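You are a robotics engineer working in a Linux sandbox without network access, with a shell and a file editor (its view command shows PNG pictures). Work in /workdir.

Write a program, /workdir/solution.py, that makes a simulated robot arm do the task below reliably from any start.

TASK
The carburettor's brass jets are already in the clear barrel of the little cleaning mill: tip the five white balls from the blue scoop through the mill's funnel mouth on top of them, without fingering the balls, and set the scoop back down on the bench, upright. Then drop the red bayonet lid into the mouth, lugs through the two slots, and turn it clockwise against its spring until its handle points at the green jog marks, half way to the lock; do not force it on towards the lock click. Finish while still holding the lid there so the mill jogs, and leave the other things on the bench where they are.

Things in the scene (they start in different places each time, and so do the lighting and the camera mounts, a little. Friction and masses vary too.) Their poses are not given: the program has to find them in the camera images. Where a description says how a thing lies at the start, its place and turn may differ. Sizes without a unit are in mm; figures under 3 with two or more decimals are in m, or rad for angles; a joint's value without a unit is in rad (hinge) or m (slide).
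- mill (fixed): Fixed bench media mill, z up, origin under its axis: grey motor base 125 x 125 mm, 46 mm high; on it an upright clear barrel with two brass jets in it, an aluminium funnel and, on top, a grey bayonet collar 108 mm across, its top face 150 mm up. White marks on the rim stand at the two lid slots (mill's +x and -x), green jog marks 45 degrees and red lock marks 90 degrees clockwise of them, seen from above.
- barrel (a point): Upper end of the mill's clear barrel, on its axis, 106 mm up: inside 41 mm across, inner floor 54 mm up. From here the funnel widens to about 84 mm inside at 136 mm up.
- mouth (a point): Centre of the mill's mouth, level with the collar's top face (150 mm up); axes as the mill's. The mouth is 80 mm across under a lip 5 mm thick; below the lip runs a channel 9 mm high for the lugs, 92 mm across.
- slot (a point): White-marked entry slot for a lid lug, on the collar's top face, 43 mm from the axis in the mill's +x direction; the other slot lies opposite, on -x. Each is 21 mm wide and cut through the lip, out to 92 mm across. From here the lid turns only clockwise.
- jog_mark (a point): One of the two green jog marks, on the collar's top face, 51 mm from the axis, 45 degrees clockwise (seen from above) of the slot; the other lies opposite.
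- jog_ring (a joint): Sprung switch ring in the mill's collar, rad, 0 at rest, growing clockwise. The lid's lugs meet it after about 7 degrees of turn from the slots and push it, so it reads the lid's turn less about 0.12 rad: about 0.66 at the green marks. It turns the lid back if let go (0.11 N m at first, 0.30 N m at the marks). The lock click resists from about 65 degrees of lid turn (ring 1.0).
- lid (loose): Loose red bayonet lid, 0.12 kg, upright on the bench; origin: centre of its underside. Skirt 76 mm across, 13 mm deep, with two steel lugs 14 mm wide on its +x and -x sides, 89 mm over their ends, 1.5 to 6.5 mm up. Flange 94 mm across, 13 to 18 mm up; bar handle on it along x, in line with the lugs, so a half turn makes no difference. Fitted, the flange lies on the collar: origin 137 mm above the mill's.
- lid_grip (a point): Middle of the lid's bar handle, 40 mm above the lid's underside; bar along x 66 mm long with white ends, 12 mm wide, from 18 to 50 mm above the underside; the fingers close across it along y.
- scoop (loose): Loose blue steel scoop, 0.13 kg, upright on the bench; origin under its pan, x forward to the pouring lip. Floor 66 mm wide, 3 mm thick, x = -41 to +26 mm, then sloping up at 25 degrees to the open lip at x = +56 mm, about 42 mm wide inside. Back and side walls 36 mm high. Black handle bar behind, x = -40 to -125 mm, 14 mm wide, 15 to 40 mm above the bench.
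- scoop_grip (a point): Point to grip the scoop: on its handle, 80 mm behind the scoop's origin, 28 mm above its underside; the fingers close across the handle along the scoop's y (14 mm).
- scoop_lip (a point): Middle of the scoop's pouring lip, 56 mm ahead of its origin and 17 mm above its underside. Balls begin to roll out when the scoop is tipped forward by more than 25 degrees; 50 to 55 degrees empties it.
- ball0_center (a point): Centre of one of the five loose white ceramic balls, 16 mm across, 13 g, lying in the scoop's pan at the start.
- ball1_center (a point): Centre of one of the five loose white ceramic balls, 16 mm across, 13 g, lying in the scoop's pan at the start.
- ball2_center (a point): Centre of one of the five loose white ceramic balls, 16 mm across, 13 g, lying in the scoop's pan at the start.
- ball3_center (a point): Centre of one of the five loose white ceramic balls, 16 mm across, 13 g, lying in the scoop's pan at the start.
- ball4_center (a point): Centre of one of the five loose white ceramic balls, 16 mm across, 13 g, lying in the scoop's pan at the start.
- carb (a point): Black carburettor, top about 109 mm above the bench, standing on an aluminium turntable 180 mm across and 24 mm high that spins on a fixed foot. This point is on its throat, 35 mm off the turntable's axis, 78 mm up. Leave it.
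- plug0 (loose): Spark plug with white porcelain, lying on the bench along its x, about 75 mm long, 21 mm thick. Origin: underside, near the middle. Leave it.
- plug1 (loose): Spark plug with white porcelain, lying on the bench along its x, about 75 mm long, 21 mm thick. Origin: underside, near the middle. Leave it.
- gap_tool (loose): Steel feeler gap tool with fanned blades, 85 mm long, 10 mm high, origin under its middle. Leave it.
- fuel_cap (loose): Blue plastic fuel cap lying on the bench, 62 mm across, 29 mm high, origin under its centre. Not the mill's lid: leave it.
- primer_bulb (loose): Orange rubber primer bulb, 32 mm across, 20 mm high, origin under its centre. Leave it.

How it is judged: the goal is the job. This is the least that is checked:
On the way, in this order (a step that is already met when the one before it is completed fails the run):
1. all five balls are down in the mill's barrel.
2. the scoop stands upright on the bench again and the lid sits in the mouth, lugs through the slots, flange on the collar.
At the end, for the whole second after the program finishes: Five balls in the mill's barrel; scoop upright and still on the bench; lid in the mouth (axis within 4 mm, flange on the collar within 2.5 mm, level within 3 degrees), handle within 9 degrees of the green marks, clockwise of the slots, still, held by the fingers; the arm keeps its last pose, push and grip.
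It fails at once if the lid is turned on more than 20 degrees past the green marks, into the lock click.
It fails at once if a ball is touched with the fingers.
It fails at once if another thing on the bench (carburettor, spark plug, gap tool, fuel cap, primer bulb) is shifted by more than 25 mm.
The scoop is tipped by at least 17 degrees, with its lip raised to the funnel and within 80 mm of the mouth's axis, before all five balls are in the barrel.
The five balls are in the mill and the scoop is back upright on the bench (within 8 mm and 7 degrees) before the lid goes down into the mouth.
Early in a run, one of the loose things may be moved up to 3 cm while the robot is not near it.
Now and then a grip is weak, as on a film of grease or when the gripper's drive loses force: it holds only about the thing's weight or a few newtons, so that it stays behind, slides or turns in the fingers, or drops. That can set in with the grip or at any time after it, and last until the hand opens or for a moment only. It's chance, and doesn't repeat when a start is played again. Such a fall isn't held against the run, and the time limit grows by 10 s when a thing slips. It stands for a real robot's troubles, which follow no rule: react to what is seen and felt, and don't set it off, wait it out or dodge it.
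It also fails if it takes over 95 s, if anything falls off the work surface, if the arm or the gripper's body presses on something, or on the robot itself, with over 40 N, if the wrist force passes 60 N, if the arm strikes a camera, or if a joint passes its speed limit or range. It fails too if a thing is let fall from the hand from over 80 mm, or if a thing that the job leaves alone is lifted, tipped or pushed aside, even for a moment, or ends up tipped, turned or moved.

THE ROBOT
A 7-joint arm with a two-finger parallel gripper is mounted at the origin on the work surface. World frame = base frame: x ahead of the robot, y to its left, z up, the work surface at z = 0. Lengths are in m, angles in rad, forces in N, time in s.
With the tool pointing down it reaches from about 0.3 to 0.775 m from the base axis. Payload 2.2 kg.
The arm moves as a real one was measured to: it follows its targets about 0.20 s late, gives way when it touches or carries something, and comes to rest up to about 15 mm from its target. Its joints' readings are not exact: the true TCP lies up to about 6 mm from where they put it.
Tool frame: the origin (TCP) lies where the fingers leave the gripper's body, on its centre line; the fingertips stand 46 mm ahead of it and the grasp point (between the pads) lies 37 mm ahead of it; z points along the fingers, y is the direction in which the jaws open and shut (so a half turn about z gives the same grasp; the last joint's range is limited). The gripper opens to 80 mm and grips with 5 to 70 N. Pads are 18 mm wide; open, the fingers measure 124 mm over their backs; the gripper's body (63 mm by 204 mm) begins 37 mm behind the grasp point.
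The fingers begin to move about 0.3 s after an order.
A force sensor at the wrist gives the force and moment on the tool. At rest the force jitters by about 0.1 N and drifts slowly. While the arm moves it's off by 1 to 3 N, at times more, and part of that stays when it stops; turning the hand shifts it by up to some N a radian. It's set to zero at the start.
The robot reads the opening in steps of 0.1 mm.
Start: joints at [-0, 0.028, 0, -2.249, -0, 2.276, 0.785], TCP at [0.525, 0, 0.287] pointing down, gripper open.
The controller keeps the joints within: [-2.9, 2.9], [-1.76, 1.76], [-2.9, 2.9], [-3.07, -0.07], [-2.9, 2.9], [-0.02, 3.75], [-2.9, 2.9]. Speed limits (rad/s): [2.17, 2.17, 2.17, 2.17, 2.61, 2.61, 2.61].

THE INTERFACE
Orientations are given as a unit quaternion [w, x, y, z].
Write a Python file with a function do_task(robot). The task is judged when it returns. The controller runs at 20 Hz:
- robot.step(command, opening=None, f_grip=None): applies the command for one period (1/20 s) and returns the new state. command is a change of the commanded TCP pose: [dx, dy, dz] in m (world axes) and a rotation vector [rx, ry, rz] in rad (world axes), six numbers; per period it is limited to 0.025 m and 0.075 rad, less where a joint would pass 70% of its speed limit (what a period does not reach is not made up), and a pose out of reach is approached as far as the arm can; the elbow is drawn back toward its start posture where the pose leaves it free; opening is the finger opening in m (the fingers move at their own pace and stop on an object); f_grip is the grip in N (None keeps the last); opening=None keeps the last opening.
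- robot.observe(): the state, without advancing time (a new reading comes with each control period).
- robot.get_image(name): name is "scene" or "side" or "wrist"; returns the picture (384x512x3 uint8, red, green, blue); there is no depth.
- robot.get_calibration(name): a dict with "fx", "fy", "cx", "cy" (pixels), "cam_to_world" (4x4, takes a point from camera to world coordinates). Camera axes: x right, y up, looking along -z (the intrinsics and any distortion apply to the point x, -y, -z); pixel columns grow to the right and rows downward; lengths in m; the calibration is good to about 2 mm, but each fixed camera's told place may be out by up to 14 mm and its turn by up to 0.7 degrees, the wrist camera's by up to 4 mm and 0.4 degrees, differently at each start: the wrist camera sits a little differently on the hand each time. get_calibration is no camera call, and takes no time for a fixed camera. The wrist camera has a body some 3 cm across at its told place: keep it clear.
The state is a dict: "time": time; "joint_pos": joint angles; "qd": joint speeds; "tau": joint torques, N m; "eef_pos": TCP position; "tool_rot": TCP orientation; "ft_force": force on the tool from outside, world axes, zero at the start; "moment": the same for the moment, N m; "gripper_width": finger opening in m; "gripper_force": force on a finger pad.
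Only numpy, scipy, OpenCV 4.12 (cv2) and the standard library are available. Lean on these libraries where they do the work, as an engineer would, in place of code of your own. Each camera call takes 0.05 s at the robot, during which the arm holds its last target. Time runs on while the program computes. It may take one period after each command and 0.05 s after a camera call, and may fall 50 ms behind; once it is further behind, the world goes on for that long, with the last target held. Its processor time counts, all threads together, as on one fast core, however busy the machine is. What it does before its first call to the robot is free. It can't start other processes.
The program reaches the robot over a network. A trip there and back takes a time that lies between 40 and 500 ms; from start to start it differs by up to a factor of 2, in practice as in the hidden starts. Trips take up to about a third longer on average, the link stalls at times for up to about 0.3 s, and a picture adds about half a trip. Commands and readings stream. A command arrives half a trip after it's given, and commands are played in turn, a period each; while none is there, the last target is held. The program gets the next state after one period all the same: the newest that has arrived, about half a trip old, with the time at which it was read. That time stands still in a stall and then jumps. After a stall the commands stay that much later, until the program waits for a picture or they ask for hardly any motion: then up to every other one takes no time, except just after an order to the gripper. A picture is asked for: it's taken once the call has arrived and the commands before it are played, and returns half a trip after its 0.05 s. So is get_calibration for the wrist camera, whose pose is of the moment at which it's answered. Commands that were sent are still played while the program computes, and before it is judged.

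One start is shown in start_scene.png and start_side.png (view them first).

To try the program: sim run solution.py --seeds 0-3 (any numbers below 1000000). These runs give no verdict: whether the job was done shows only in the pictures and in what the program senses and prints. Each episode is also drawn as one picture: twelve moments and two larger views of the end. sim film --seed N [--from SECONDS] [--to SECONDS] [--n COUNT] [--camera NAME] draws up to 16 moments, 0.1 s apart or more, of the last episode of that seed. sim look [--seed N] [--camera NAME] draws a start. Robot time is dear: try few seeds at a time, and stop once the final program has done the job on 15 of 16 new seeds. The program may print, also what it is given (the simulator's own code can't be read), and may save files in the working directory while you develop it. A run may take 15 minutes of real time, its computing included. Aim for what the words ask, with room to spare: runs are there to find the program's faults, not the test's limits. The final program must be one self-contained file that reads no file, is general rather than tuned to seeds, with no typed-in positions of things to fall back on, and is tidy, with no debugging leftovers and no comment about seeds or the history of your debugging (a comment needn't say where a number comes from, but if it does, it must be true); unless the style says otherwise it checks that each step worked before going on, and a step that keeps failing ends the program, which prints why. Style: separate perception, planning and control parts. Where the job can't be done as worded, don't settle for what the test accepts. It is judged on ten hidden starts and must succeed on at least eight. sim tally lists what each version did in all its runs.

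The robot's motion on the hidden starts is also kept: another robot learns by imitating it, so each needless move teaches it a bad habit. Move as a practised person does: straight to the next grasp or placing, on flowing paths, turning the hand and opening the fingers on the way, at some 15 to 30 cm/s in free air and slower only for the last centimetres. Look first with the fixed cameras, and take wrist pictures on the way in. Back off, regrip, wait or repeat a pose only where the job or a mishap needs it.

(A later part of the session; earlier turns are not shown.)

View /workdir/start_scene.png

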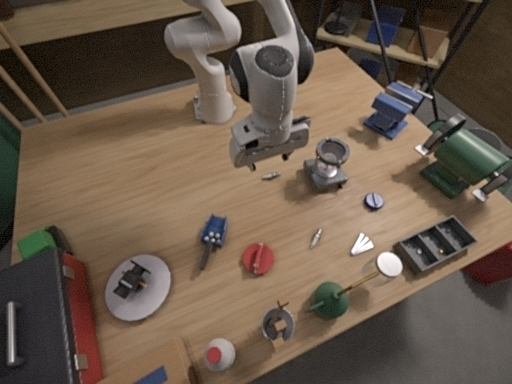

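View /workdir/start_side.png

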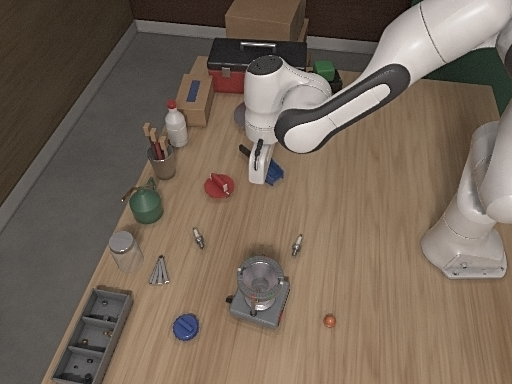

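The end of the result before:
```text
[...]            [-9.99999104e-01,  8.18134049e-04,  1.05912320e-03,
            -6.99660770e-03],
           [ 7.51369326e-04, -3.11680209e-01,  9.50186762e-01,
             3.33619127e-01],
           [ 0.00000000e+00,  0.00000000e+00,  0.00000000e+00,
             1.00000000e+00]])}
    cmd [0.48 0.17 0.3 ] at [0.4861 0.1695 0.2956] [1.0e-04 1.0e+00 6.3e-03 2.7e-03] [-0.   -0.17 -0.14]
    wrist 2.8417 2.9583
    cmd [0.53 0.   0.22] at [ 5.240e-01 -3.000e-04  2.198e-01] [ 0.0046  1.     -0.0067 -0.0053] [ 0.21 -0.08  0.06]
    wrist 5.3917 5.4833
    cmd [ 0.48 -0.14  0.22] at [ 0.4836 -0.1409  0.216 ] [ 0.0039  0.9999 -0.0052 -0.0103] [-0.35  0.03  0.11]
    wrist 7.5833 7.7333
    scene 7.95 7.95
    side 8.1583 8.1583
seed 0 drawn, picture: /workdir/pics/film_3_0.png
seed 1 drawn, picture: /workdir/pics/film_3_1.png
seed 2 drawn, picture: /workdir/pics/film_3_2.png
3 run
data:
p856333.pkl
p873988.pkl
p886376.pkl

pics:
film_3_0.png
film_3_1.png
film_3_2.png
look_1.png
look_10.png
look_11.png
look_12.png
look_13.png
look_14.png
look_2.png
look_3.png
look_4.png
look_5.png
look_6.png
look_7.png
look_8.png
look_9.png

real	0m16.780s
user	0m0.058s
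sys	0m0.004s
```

```bash
cd /workdir; python3 -c "
import cv2,numpy as np,pickle
rows=[]
for f in ['886376','873988','856333']:
    D=pickle.load(open(f'data/p{f}.pkl','rb'))
    rows.append(np.hstack([D['shots'][i][1] for i in [3,4,5]]))
cv2.imwrite('m.png',np.vstack(rows)[...,::-1])
for p,s in D['log'][:80]: print(round(s['time'],3),p.round(4),s['eef_pos'].round(4),s['ft_force'].round(1))
cv2.imwrite('m2.png',cv2.resize(D['shots'][3][1][...,::-1],None,fx=3,fy=3,interpolation=cv2.INTER_CUBIC))
"
```

View /workdir/m.png

View /workdir/m2.png

View /workdir/pics/film_3_0.png

```text
0.775 [5.250e-01 1.000e-04 2.871e-01] [ 0.525  -0.      0.2872] [-0.  -0.1  0.1]
0.833 [0.5248 0.0009 0.2872] [ 0.525  -0.      0.2871] [-0.  -0.1  0. ]
0.883 [0.5243 0.0028 0.2873] [0.525  0.     0.2871] [ 0.1 -0.1 -0. ]
0.933 [0.5234 0.0061 0.2876] [0.525  0.     0.2871] [-0.1 -0.1  0.1]
0.967 [0.5221 0.011  0.288 ] [ 0.525  -0.      0.2871] [-0. -0.  0.]
1.033 [0.5203 0.0176 0.2885] [0.525  0.     0.2871] [ 0.1 -0.   0. ]
1.083 [0.5181 0.0259 0.2891] [0.525  0.     0.2872] [ 0.  -0.2  0.1]
1.133 [0.5156 0.0357 0.2898] [5.250e-01 3.000e-04 2.872e-01] [ 0.  -0.9  0.3]
1.192 [0.5126 0.0468 0.2907] [0.5249 0.0018 0.287 ] [-0.3 -1.3  0.5]
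1.242 [0.5094 0.0589 0.2916] [0.5247 0.0046 0.2868] [ 0.1 -0.9  0.3]
1.292 [0.506  0.0718 0.2926] [0.5243 0.0093 0.2864] [ 0.5 -2.   0.1]
1.342 [0.5025 0.085  0.2936] [0.5237 0.0159 0.286 ] [ 0.3 -1.5 -0.7]
1.392 [0.499  0.0982 0.2946] [0.5228 0.0243 0.2855] [ 0.6 -1.6 -0.8]
1.425 [0.4956 0.1111 0.2955] [0.5219 0.0309 0.2853] [ 0.6 -1.8 -1.1]
1.492 [0.4924 0.1232 0.2965] [0.5194 0.0462 0.2853] [ 1.  -1.2 -0.8]
1.525 [0.4894 0.1343 0.2973] [0.5179 0.0547 0.2856] [ 0.9 -0.6 -1.2]
1.575 [0.4868 0.1441 0.298 ] [0.5152 0.0683 0.2862] [0.  0.1 0.1]
1.633 [0.4847 0.1524 0.2987] [0.5115 0.0848 0.2874] [ 0.3 -0.6 -0.5]
1.683 [0.4829 0.159  0.2992] [0.508  0.099  0.2885] [ 0.2 -0.1 -0.6]
1.733 [0.4816 0.164  0.2995] [0.5044 0.1128 0.2898] [-0.1  0.3 -0.3]
1.783 [0.4807 0.1673 0.2998] [0.5007 0.1255 0.2909] [-0.   0.8 -0.4]
1.842 [0.4802 0.1691 0.2999] [0.4966 0.1389 0.2923] [ 0.6  0.8 -0.3]
1.883 [0.48   0.1699 0.3   ] [0.4939 0.1471 0.2931] [-0.2  0.8  0.7]
1.933 [0.48 0.17 0.3 ] [0.4911 0.1554 0.294 ] [-1.1  1.  -0.1]
1.992 [0.48 0.17 0.3 ] [0.4886 0.1628 0.2948] [-0.7  1.3 -0.1]
2.025 [0.48 0.17 0.3 ] [0.4875 0.1659 0.2951] [-0.5  1.1  0.1]
2.067 [0.48 0.17 0.3 ] [0.4865 0.1687 0.2954] [-0.1  0.4 -0.3]
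2.108 [0.48 0.17 0.3 ] [0.4858 0.1704 0.2955] [-0.3  0.3 -0.3]
2.183 [0.48 0.17 0.3 ] [0.4854 0.1715 0.2956] [-0.1  0.2 -0. ]
2.233 [0.48 0.17 0.3 ] [0.4854 0.1714 0.2956] [-0.2 -0.1 -0. ]
2.292 [0.48 0.17 0.3 ] [0.4855 0.171  0.2956] [-0.1 -0.   0.1]
2.342 [0.48 0.17 0.3 ] [0.4857 0.1707 0.2956] [-0.2 -0.1  0.2]
2.383 [0.48 0.17 0.3 ] [0.4858 0.1704 0.2956] [-0.3 -0.2  0.1]
2.433 [0.48 0.17 0.3 ] [0.4859 0.17   0.2956] [-0.1 -0.3  0.1]
2.475 [0.48 0.17 0.3 ] [0.4859 0.1698 0.2955] [-0.1 -0.4 -0.1]
2.542 [0.48 0.17 0.3 ] [0.486  0.1696 0.2956] [ 0.  -0.2 -0.2]
2.592 [0.48 0.17 0.3 ] [0.486  0.1695 0.2955] [-0.  -0.2 -0.2]
2.642 [0.48 0.17 0.3 ] [0.4861 0.1695 0.2956] [-0.  -0.2 -0.1]
3.0 [0.48   0.1699 0.3   ] [0.4859 0.1699 0.2955] [ 0.1 -0.1 -0.1]
3.058 [0.4802 0.1694 0.2997] [0.4859 0.1699 0.2956] [ 0.  -0.2 -0.1]
3.108 [0.4805 0.1682 0.2992] [0.4859 0.1698 0.2956] [ 0.1 -0.2 -0.1]
3.15 [0.4812 0.166  0.2981] [0.4859 0.1699 0.2956] [ 0.2 -0.1 -0.1]
3.2 [0.4821 0.1627 0.2966] [0.4859 0.1699 0.2956] [ 0.1 -0.1 -0.1]
3.25 [0.4835 0.1582 0.2944] [0.486  0.1698 0.2956] [ 0.1 -0.2 -0. ]
3.308 [0.4852 0.1524 0.2917] [0.486  0.1696 0.2955] [ 0.2 -0.2  0.1]
3.35 [0.4872 0.1454 0.2884] [0.486  0.1692 0.2954] [ 0.4 -0.1  0.3]
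3.408 [0.4896 0.1373 0.2846] [0.4861 0.1679 0.2951] [0.2 0.5 0.3]
3.45 [0.4923 0.1281 0.2803] [0.4862 0.1663 0.2945] [-0.1  0.7  0.2]
3.483 [0.4953 0.1181 0.2756] [0.4864 0.1647 0.294 ] [-0.2  0.4  0.3]
3.55 [0.4984 0.1075 0.2706] [0.4867 0.1599 0.2926] [0.2 0.7 0.3]
3.592 [0.5017 0.0963 0.2653] [0.4869 0.1559 0.2913] [0.3 0.3 0.6]
3.65 [0.505 0.085 0.26 ] [0.4876 0.1489 0.2893] [-0.3  0.1  0.2]
3.708 [0.5083 0.0737 0.2547] [0.4891 0.1404 0.2865] [-0.4  0.3  0.5]
3.75 [0.5116 0.0625 0.2494] [0.4907 0.1332 0.284 ] [-0.7  0.8  0.9]
3.808 [0.5147 0.0519 0.2444] [0.4934 0.1218 0.2796] [-0.6  1.3  0.9]
3.858 [0.5177 0.0419 0.2397] [0.4961 0.1109 0.2752] [-0.2 -0.   1.2]
3.908 [0.5204 0.0327 0.2354] [0.4991 0.0994 0.2703] [-0.2  0.9  1.1]
3.958 [0.5228 0.0246 0.2316] [0.5022 0.0876 0.265 ] [0.3 0.1 0.1]
4.008 [0.5248 0.0176 0.2283] [0.5053 0.0756 0.2596] [ 0.9  0.4 -0.3]
4.058 [0.5265 0.0118 0.2256] [0.5082 0.0638 0.254 ] [ 1.2 -0.4 -0.9]
4.083 [0.5279 0.0073 0.2234] [0.5095 0.0581 0.2512] [ 0.5 -1.2 -0.2]
4.142 [0.5288 0.004  0.2219] [0.512  0.0454 0.2447] [-0.3 -0.8 -0.1]
4.2 [0.5295 0.0018 0.2208] [0.514  0.0339 0.2386] [-0.2 -0.4  0.1]
4.258 [0.5298 0.0006 0.2203] [0.5156 0.024  0.2331] [ 1.  -1.  -0.4]
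4.308 [5.3e-01 1.0e-04 2.2e-01] [0.5169 0.0167 0.2292] [ 0.3 -0.9 -0.4]
4.35 [0.53 0.   0.22] [0.5179 0.0117 0.2264] [-0.1 -0.8 -0.6]
4.383 [0.53 0.   0.22] [0.5187 0.0084 0.2246] [-0.2 -1.  -0.3]
4.45 [0.53 0.   0.22] [0.5203 0.0035 0.2219] [ 0.2 -0.2 -0.3]
4.508 [0.53 0.   0.22] [0.5214 0.001  0.2204] [-0.4 -0.3  0.1]
4.533 [0.53 0.   0.22] [5.218e-01 5.000e-04 2.199e-01] [-0.4 -0.5  0.1]
4.608 [0.53 0.   0.22] [ 5.228e-01 -3.000e-04  2.193e-01] [ 0.2 -0.5  0.2]
4.658 [0.53 0.   0.22] [ 5.232e-01 -4.000e-04  2.192e-01] [0.1 0.1 0.3]
4.708 [0.53 0.   0.22] [ 5.235e-01 -4.000e-04  2.193e-01] [ 0.2 -0.4  0.3]
4.725 [0.53 0.   0.22] [ 5.235e-01 -4.000e-04  2.194e-01] [0.3 0.  0.2]
4.733 [0.53 0.   0.22] [ 5.235e-01 -4.000e-04  2.194e-01] [0.3 0.  0.5]
4.733 [0.53 0.   0.22] [ 5.235e-01 -4.000e-04  2.194e-01] [0.3 0.  0.5]
4.908 [0.53 0.   0.22] [ 5.240e-01 -4.000e-04  2.198e-01] [ 0.3 -0.2  0.1]
4.958 [0.53 0.   0.22] [ 5.240e-01 -4.000e-04  2.198e-01] [ 0.2 -0.1  0.1]
4.975 [0.53 0.   0.22] [ 5.240e-01 -4.000e-04  2.198e-01] [ 0.2 -0.2  0.1]
5.042 [0.53 0.   0.22] [ 5.240e-01 -3.000e-04  2.198e-01] [ 0.2 -0.1  0.1]
```

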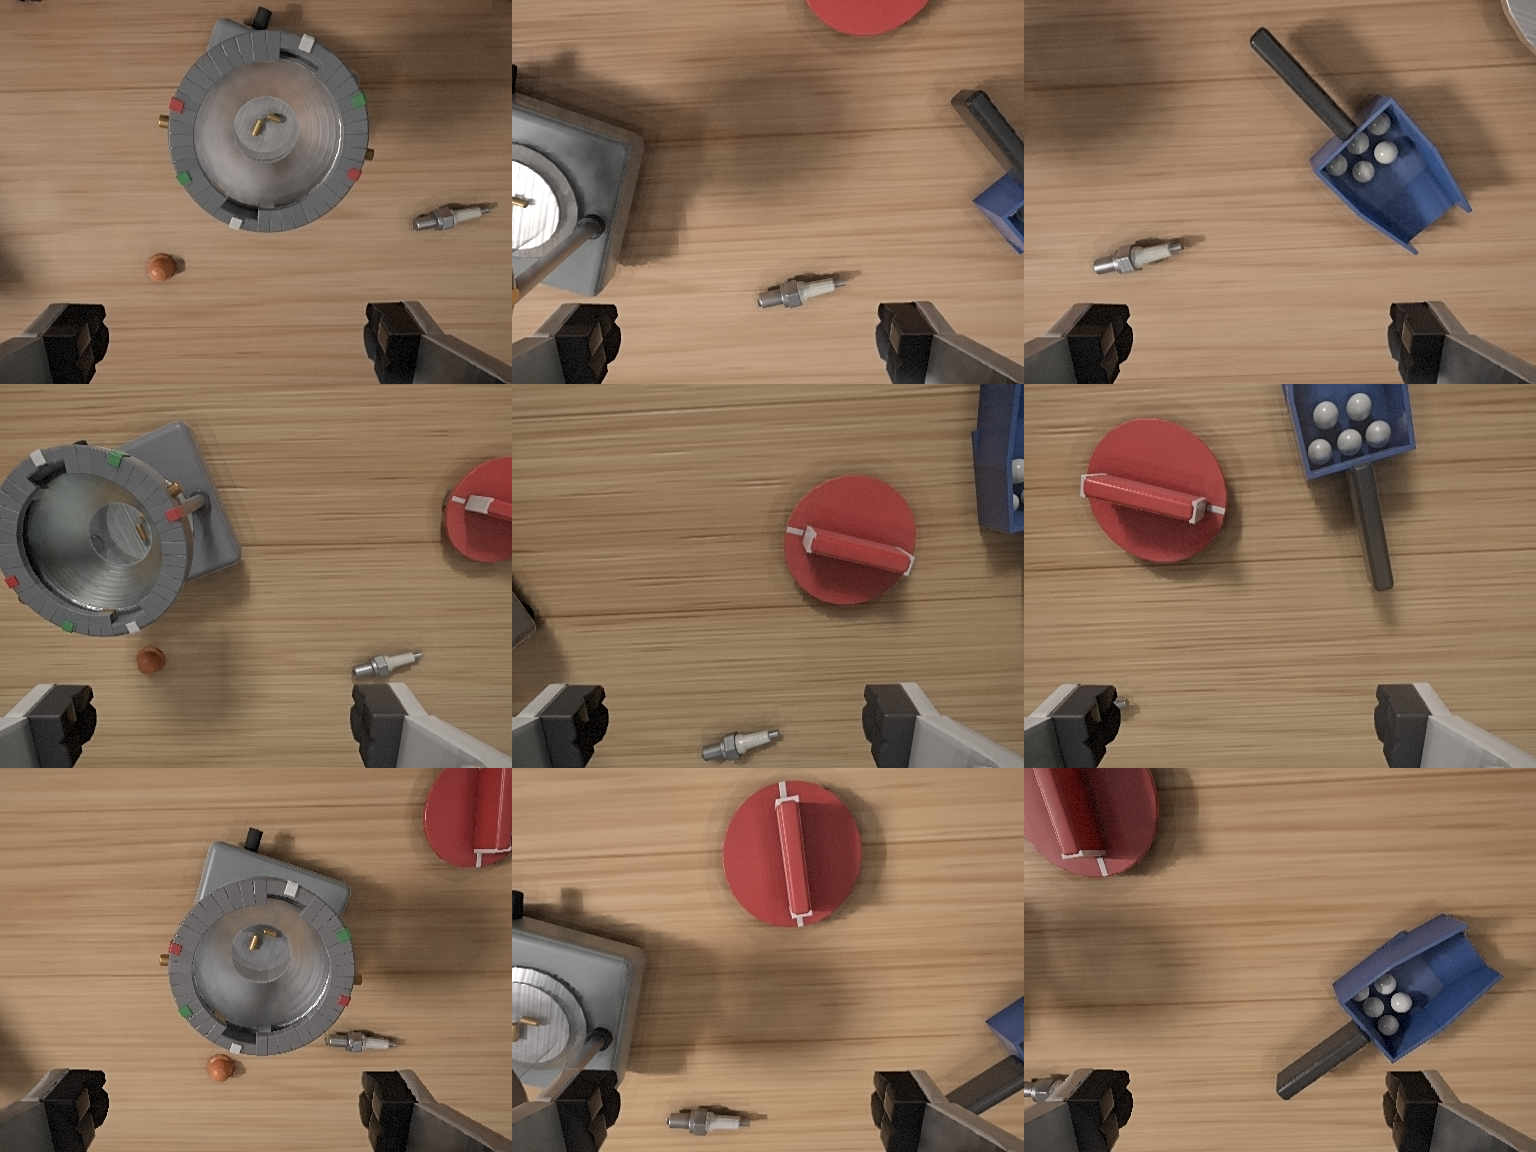

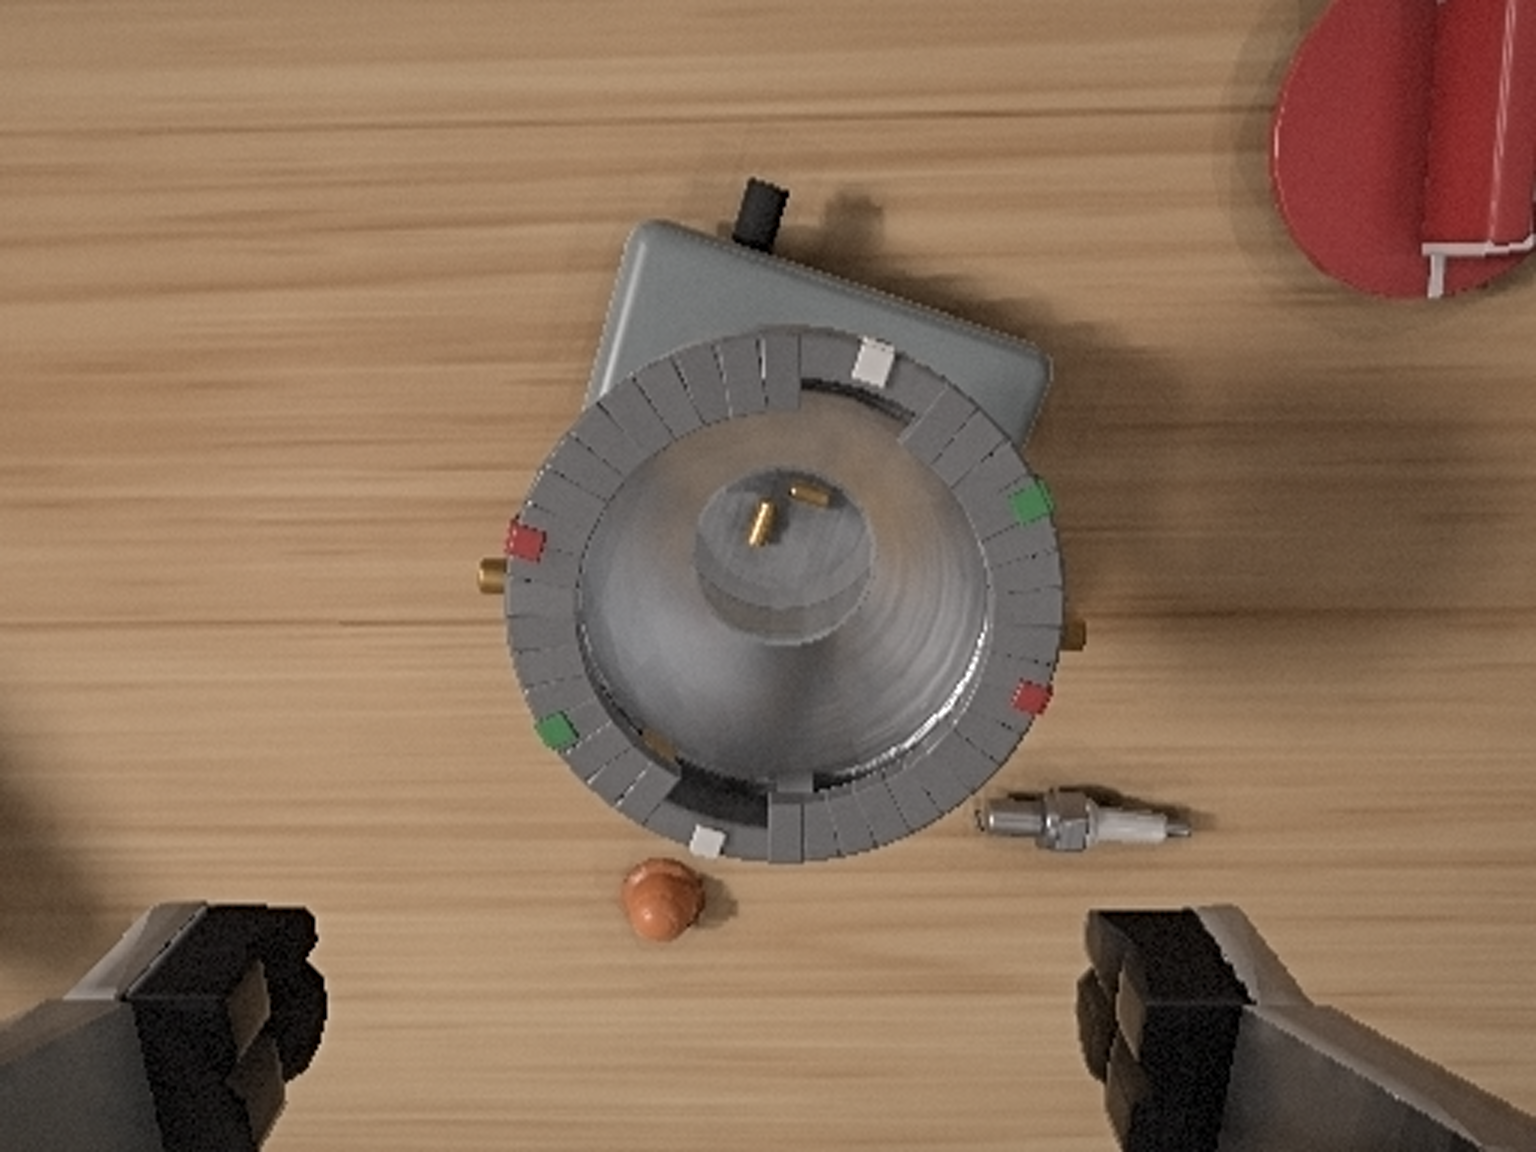

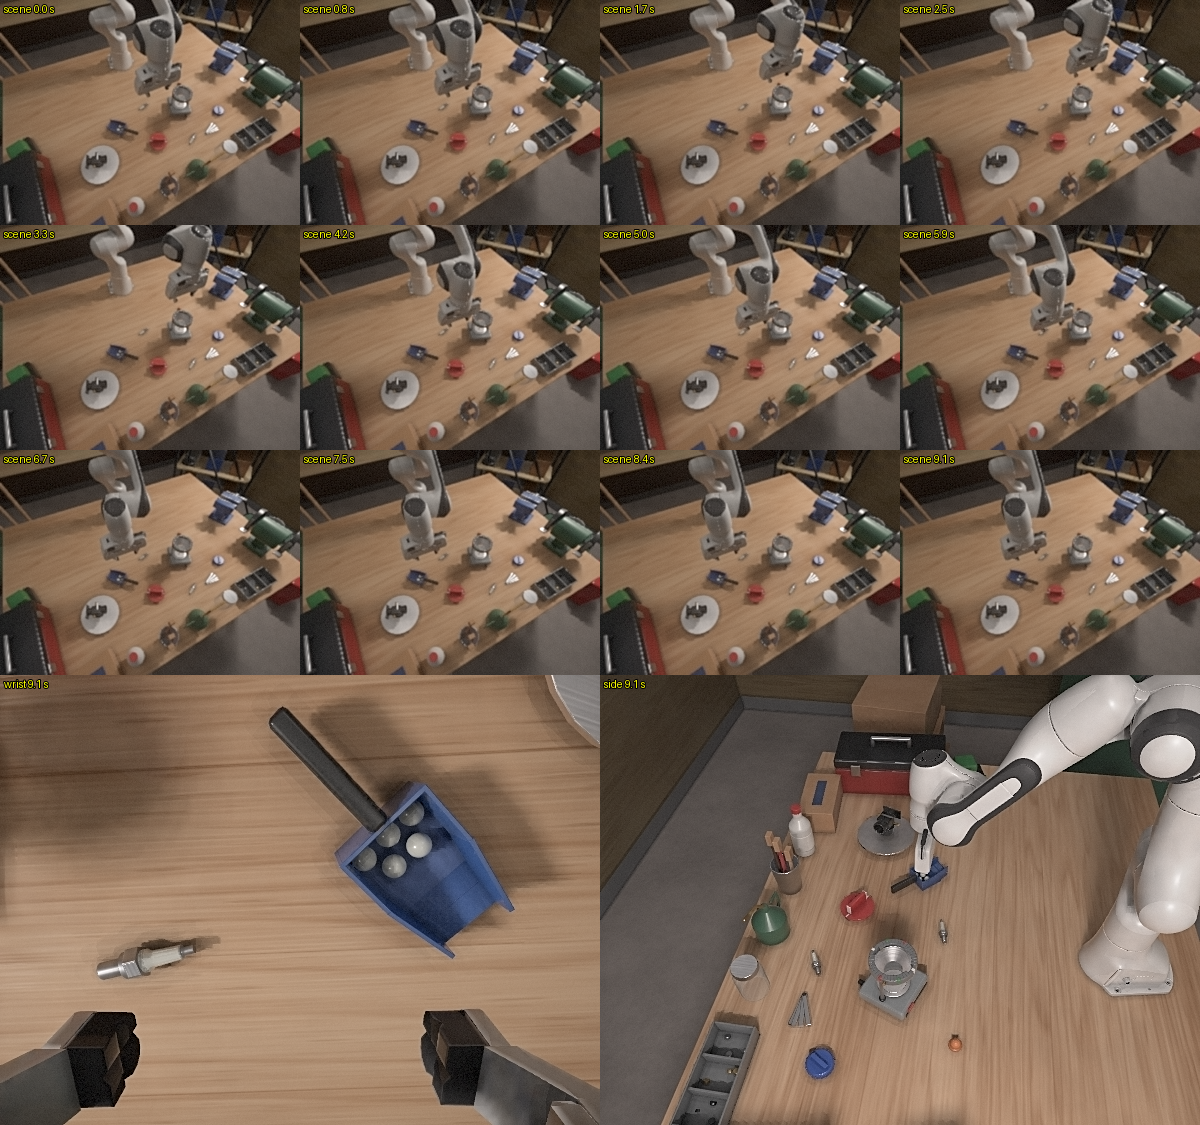

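```bash
cd /workdir; cat > snap.py <<'E'
import numpy as np, pickle, time
def do_task(robot):
    D={}
    for n in ['scene','side','wrist']:
        D[n]=(robot.get_image(n),robot.get_calibration(n),robot.observe())
    k=int(abs(D['scene'][1]["cam_to_world"][0][3])*1e6)
    print(k,[D[n][2]['time'] for n in D])
    pickle.dump(D,open(f'data/s{k}.pkl','wb'))
E
sim run snap.py --seeds 0-23 > snap.log; grep -A3 "^seed.*ran" snap.log | grep -E "^seed|^    [0-9]" | paste - - | tee snap.idx
python3 - <<'E'
import os,re,pickle,cv2,numpy as np
for l in open('snap.idx'):
    m=re.match(r'seed (\d+):.*\t\s+(\d+) ',l); os.rename(f'data/s{m[2]}.pkl',f'data/start{m[1]}.pkl')
for cam in ['side','wrist']:
    ims=[pickle.load(open(f'data/start{i}.pkl','rb'))[cam][0] for i in range(24)]
    if cam=='side': ims=[i[90:370,130:400] for i in ims]
    else: ims=[cv2.resize(i,None,fx=.5,fy=.5,interpolation=cv2.INTER_AREA) for i in ims]
    cv2.imwrite(f'm_{cam}.png',np.vstack([np.hstack(ims[i*6:i*6+6]) for i in range(4)])[...,::-1])
E
```

View /workdir/m_side.png

View /workdir/m_wrist.png

```text
seed 0: ran (1.98 s)	    886376 [0.1417, 0.375, 0.6333]
seed 1: ran (2.16 s)	    873988 [0.1833, 0.4, 0.7917]
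seed 2: ran (2.08 s)	    856333 [0.225, 0.425, 0.7417]
seed 3: ran (2.07 s)	    875944 [0.1667, 0.3583, 0.7167]
seed 4: ran (2.11 s)	    898588 [0.1833, 0.4333, 0.75]
seed 5: ran (2.13 s)	    902367 [0.1167, 0.4917, 0.7833]
seed 6: ran (2.12 s)	    890314 [0.175, 0.4167, 0.7583]
seed 7: ran (1.97 s)	    859396 [0.1583, 0.3333, 0.6167]
seed 8: ran (1.97 s)	    890379 [0.1583, 0.3583, 0.625]
seed 9: ran (1.88 s)	    852694 [0.1333, 0.3, 0.5333]
seed 10: ran (1.99 s)	    897055 [0.15, 0.3417, 0.6417]
seed 11: ran (2.27 s)	    866808 [0.1917, 0.5333, 0.9083]
seed 12: ran (2.07 s)	    897171 [0.1333, 0.375, 0.7167]
seed 13: ran (2.22 s)	    855016 [0.1917, 0.425, 0.8583]
seed 14: ran (2.29 s)	    858436 [0.2, 0.475, 0.925]
seed 15: ran (2.02 s)	    865337 [0.1583, 0.375, 0.6833]
seed 16: ran (1.93 s)	    875126 [0.1667, 0.3167, 0.6]
seed 17: ran (2.32 s)	    873450 [0.1917, 0.475, 0.95]
seed 18: ran (2.07 s)	    895397 [0.175, 0.3833, 0.7083]
seed 19: ran (2.34 s)	    894375 [0.2833, 0.5333, 0.95]
seed 20: ran (2.13 s)	    861667 [0.175, 0.3917, 0.7333]
seed 21: ran (1.91 s)	    891310 [0.125, 0.3167, 0.5667]
seed 22: ran (2.14 s)	    891473 [0.1917, 0.4417, 0.775]
seed 23: ran (2.04 s)	    884169 [0.1583, 0.375, 0.6833]
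```

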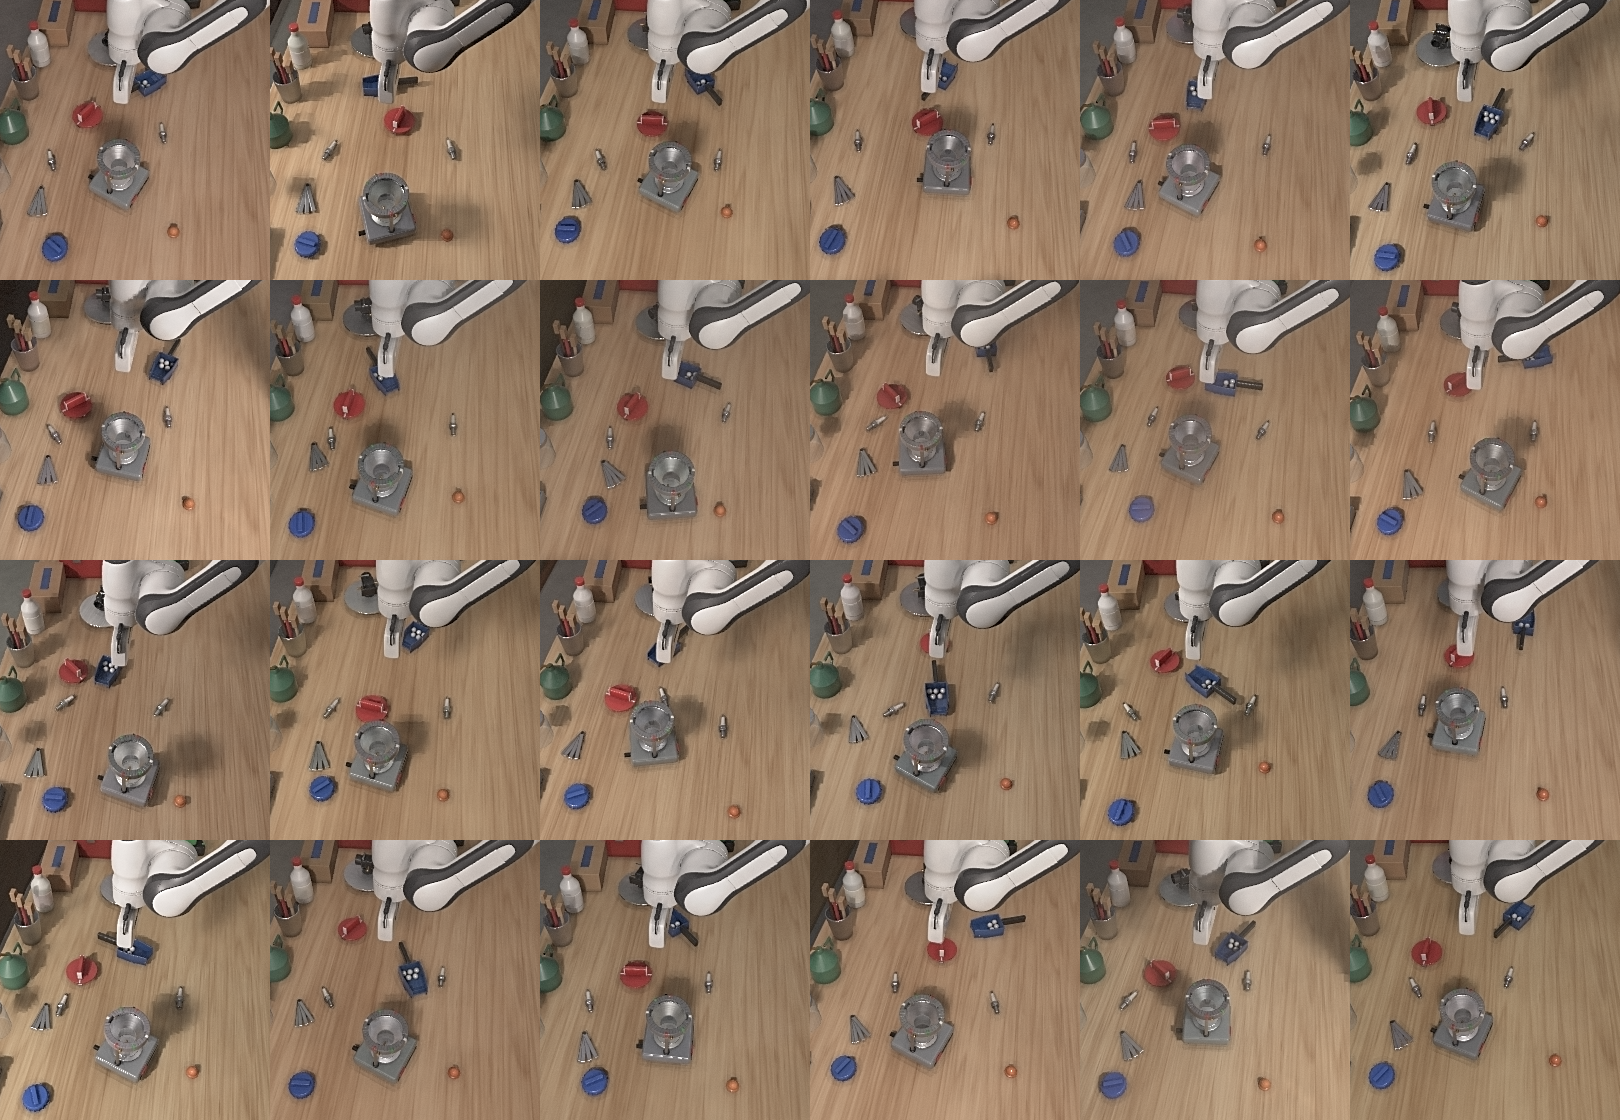

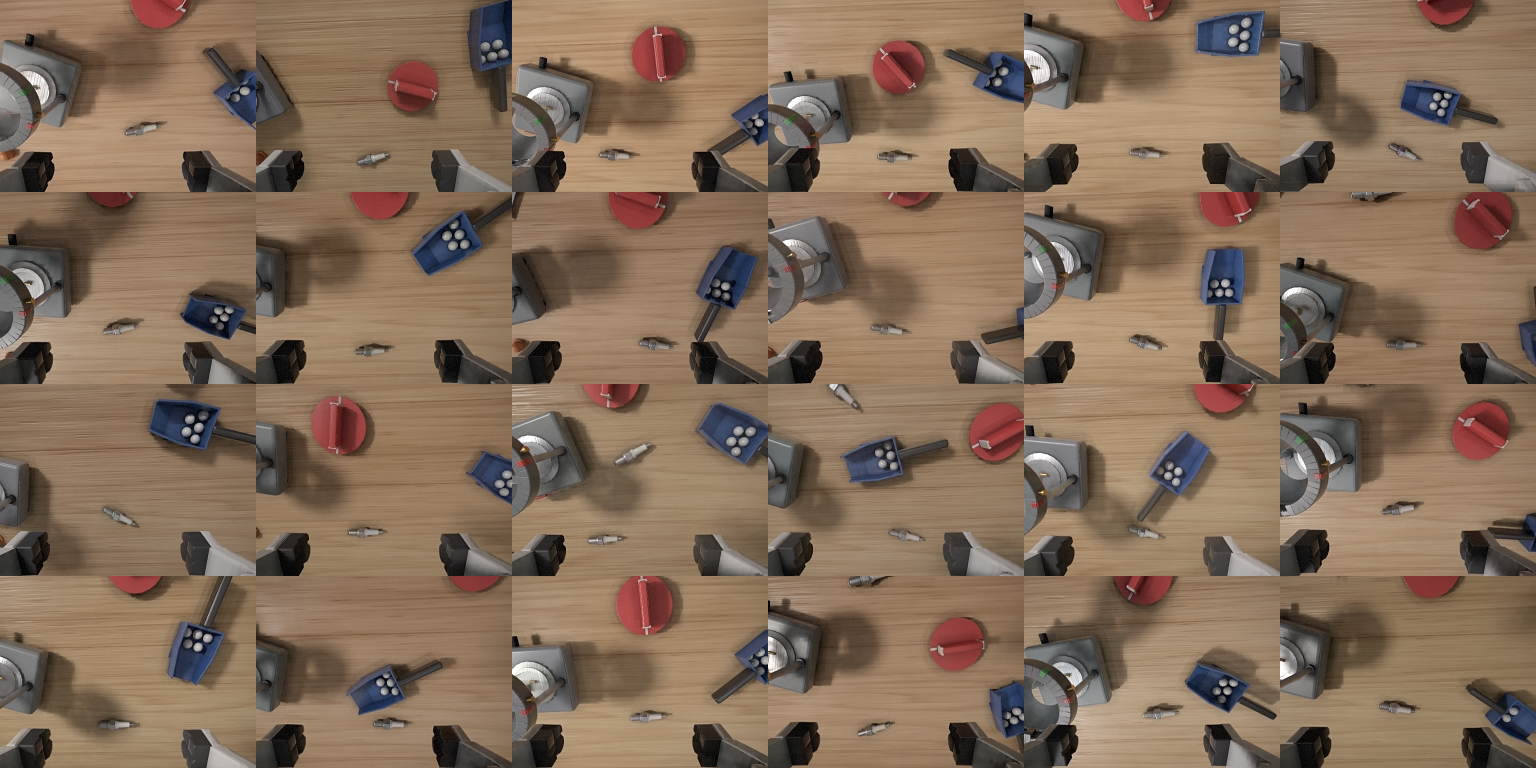

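```bash
cd /workdir; python3 - <<'E'
import pickle,cv2,numpy as np
L=lambda i,c:pickle.load(open(f'data/start{i}.pkl','rb'))[c][0]
z=lambda im,x,y,w,h,f:cv2.resize(im[y:y+h,x:x+w],None,fx=f,fy=f,interpolation=cv2.INTER_CUBIC)
P=pickle.load(open('data/p856333.pkl','rb'))['shots']; P0=pickle.load(open('data/p886376.pkl','rb'))['shots']
a=np.hstack([z(P0[5][1],210,10,256,256,3),z(L(19,'wrist'),150,70,256,256,3)])
b=np.hstack([z(P[4][1],195,0,171,171,3)[:512,:512],z(L(10,'side'),200,200,102,102,5.02),z(L(10,'scene'),260,130,85,85,6.025)])
cv2.imwrite('m.png',np.vstack([a,b])[...,::-1])
ims=[L(i,'scene')[100:300,150:406] for i in range(24)]
cv2.imwrite(f'm2.png',np.vstack([np.hstack(ims[i*6:i*6+6]) for i in range(4)])[...,::-1])
E
```

View /workdir/m.png

View /workdir/m2.png

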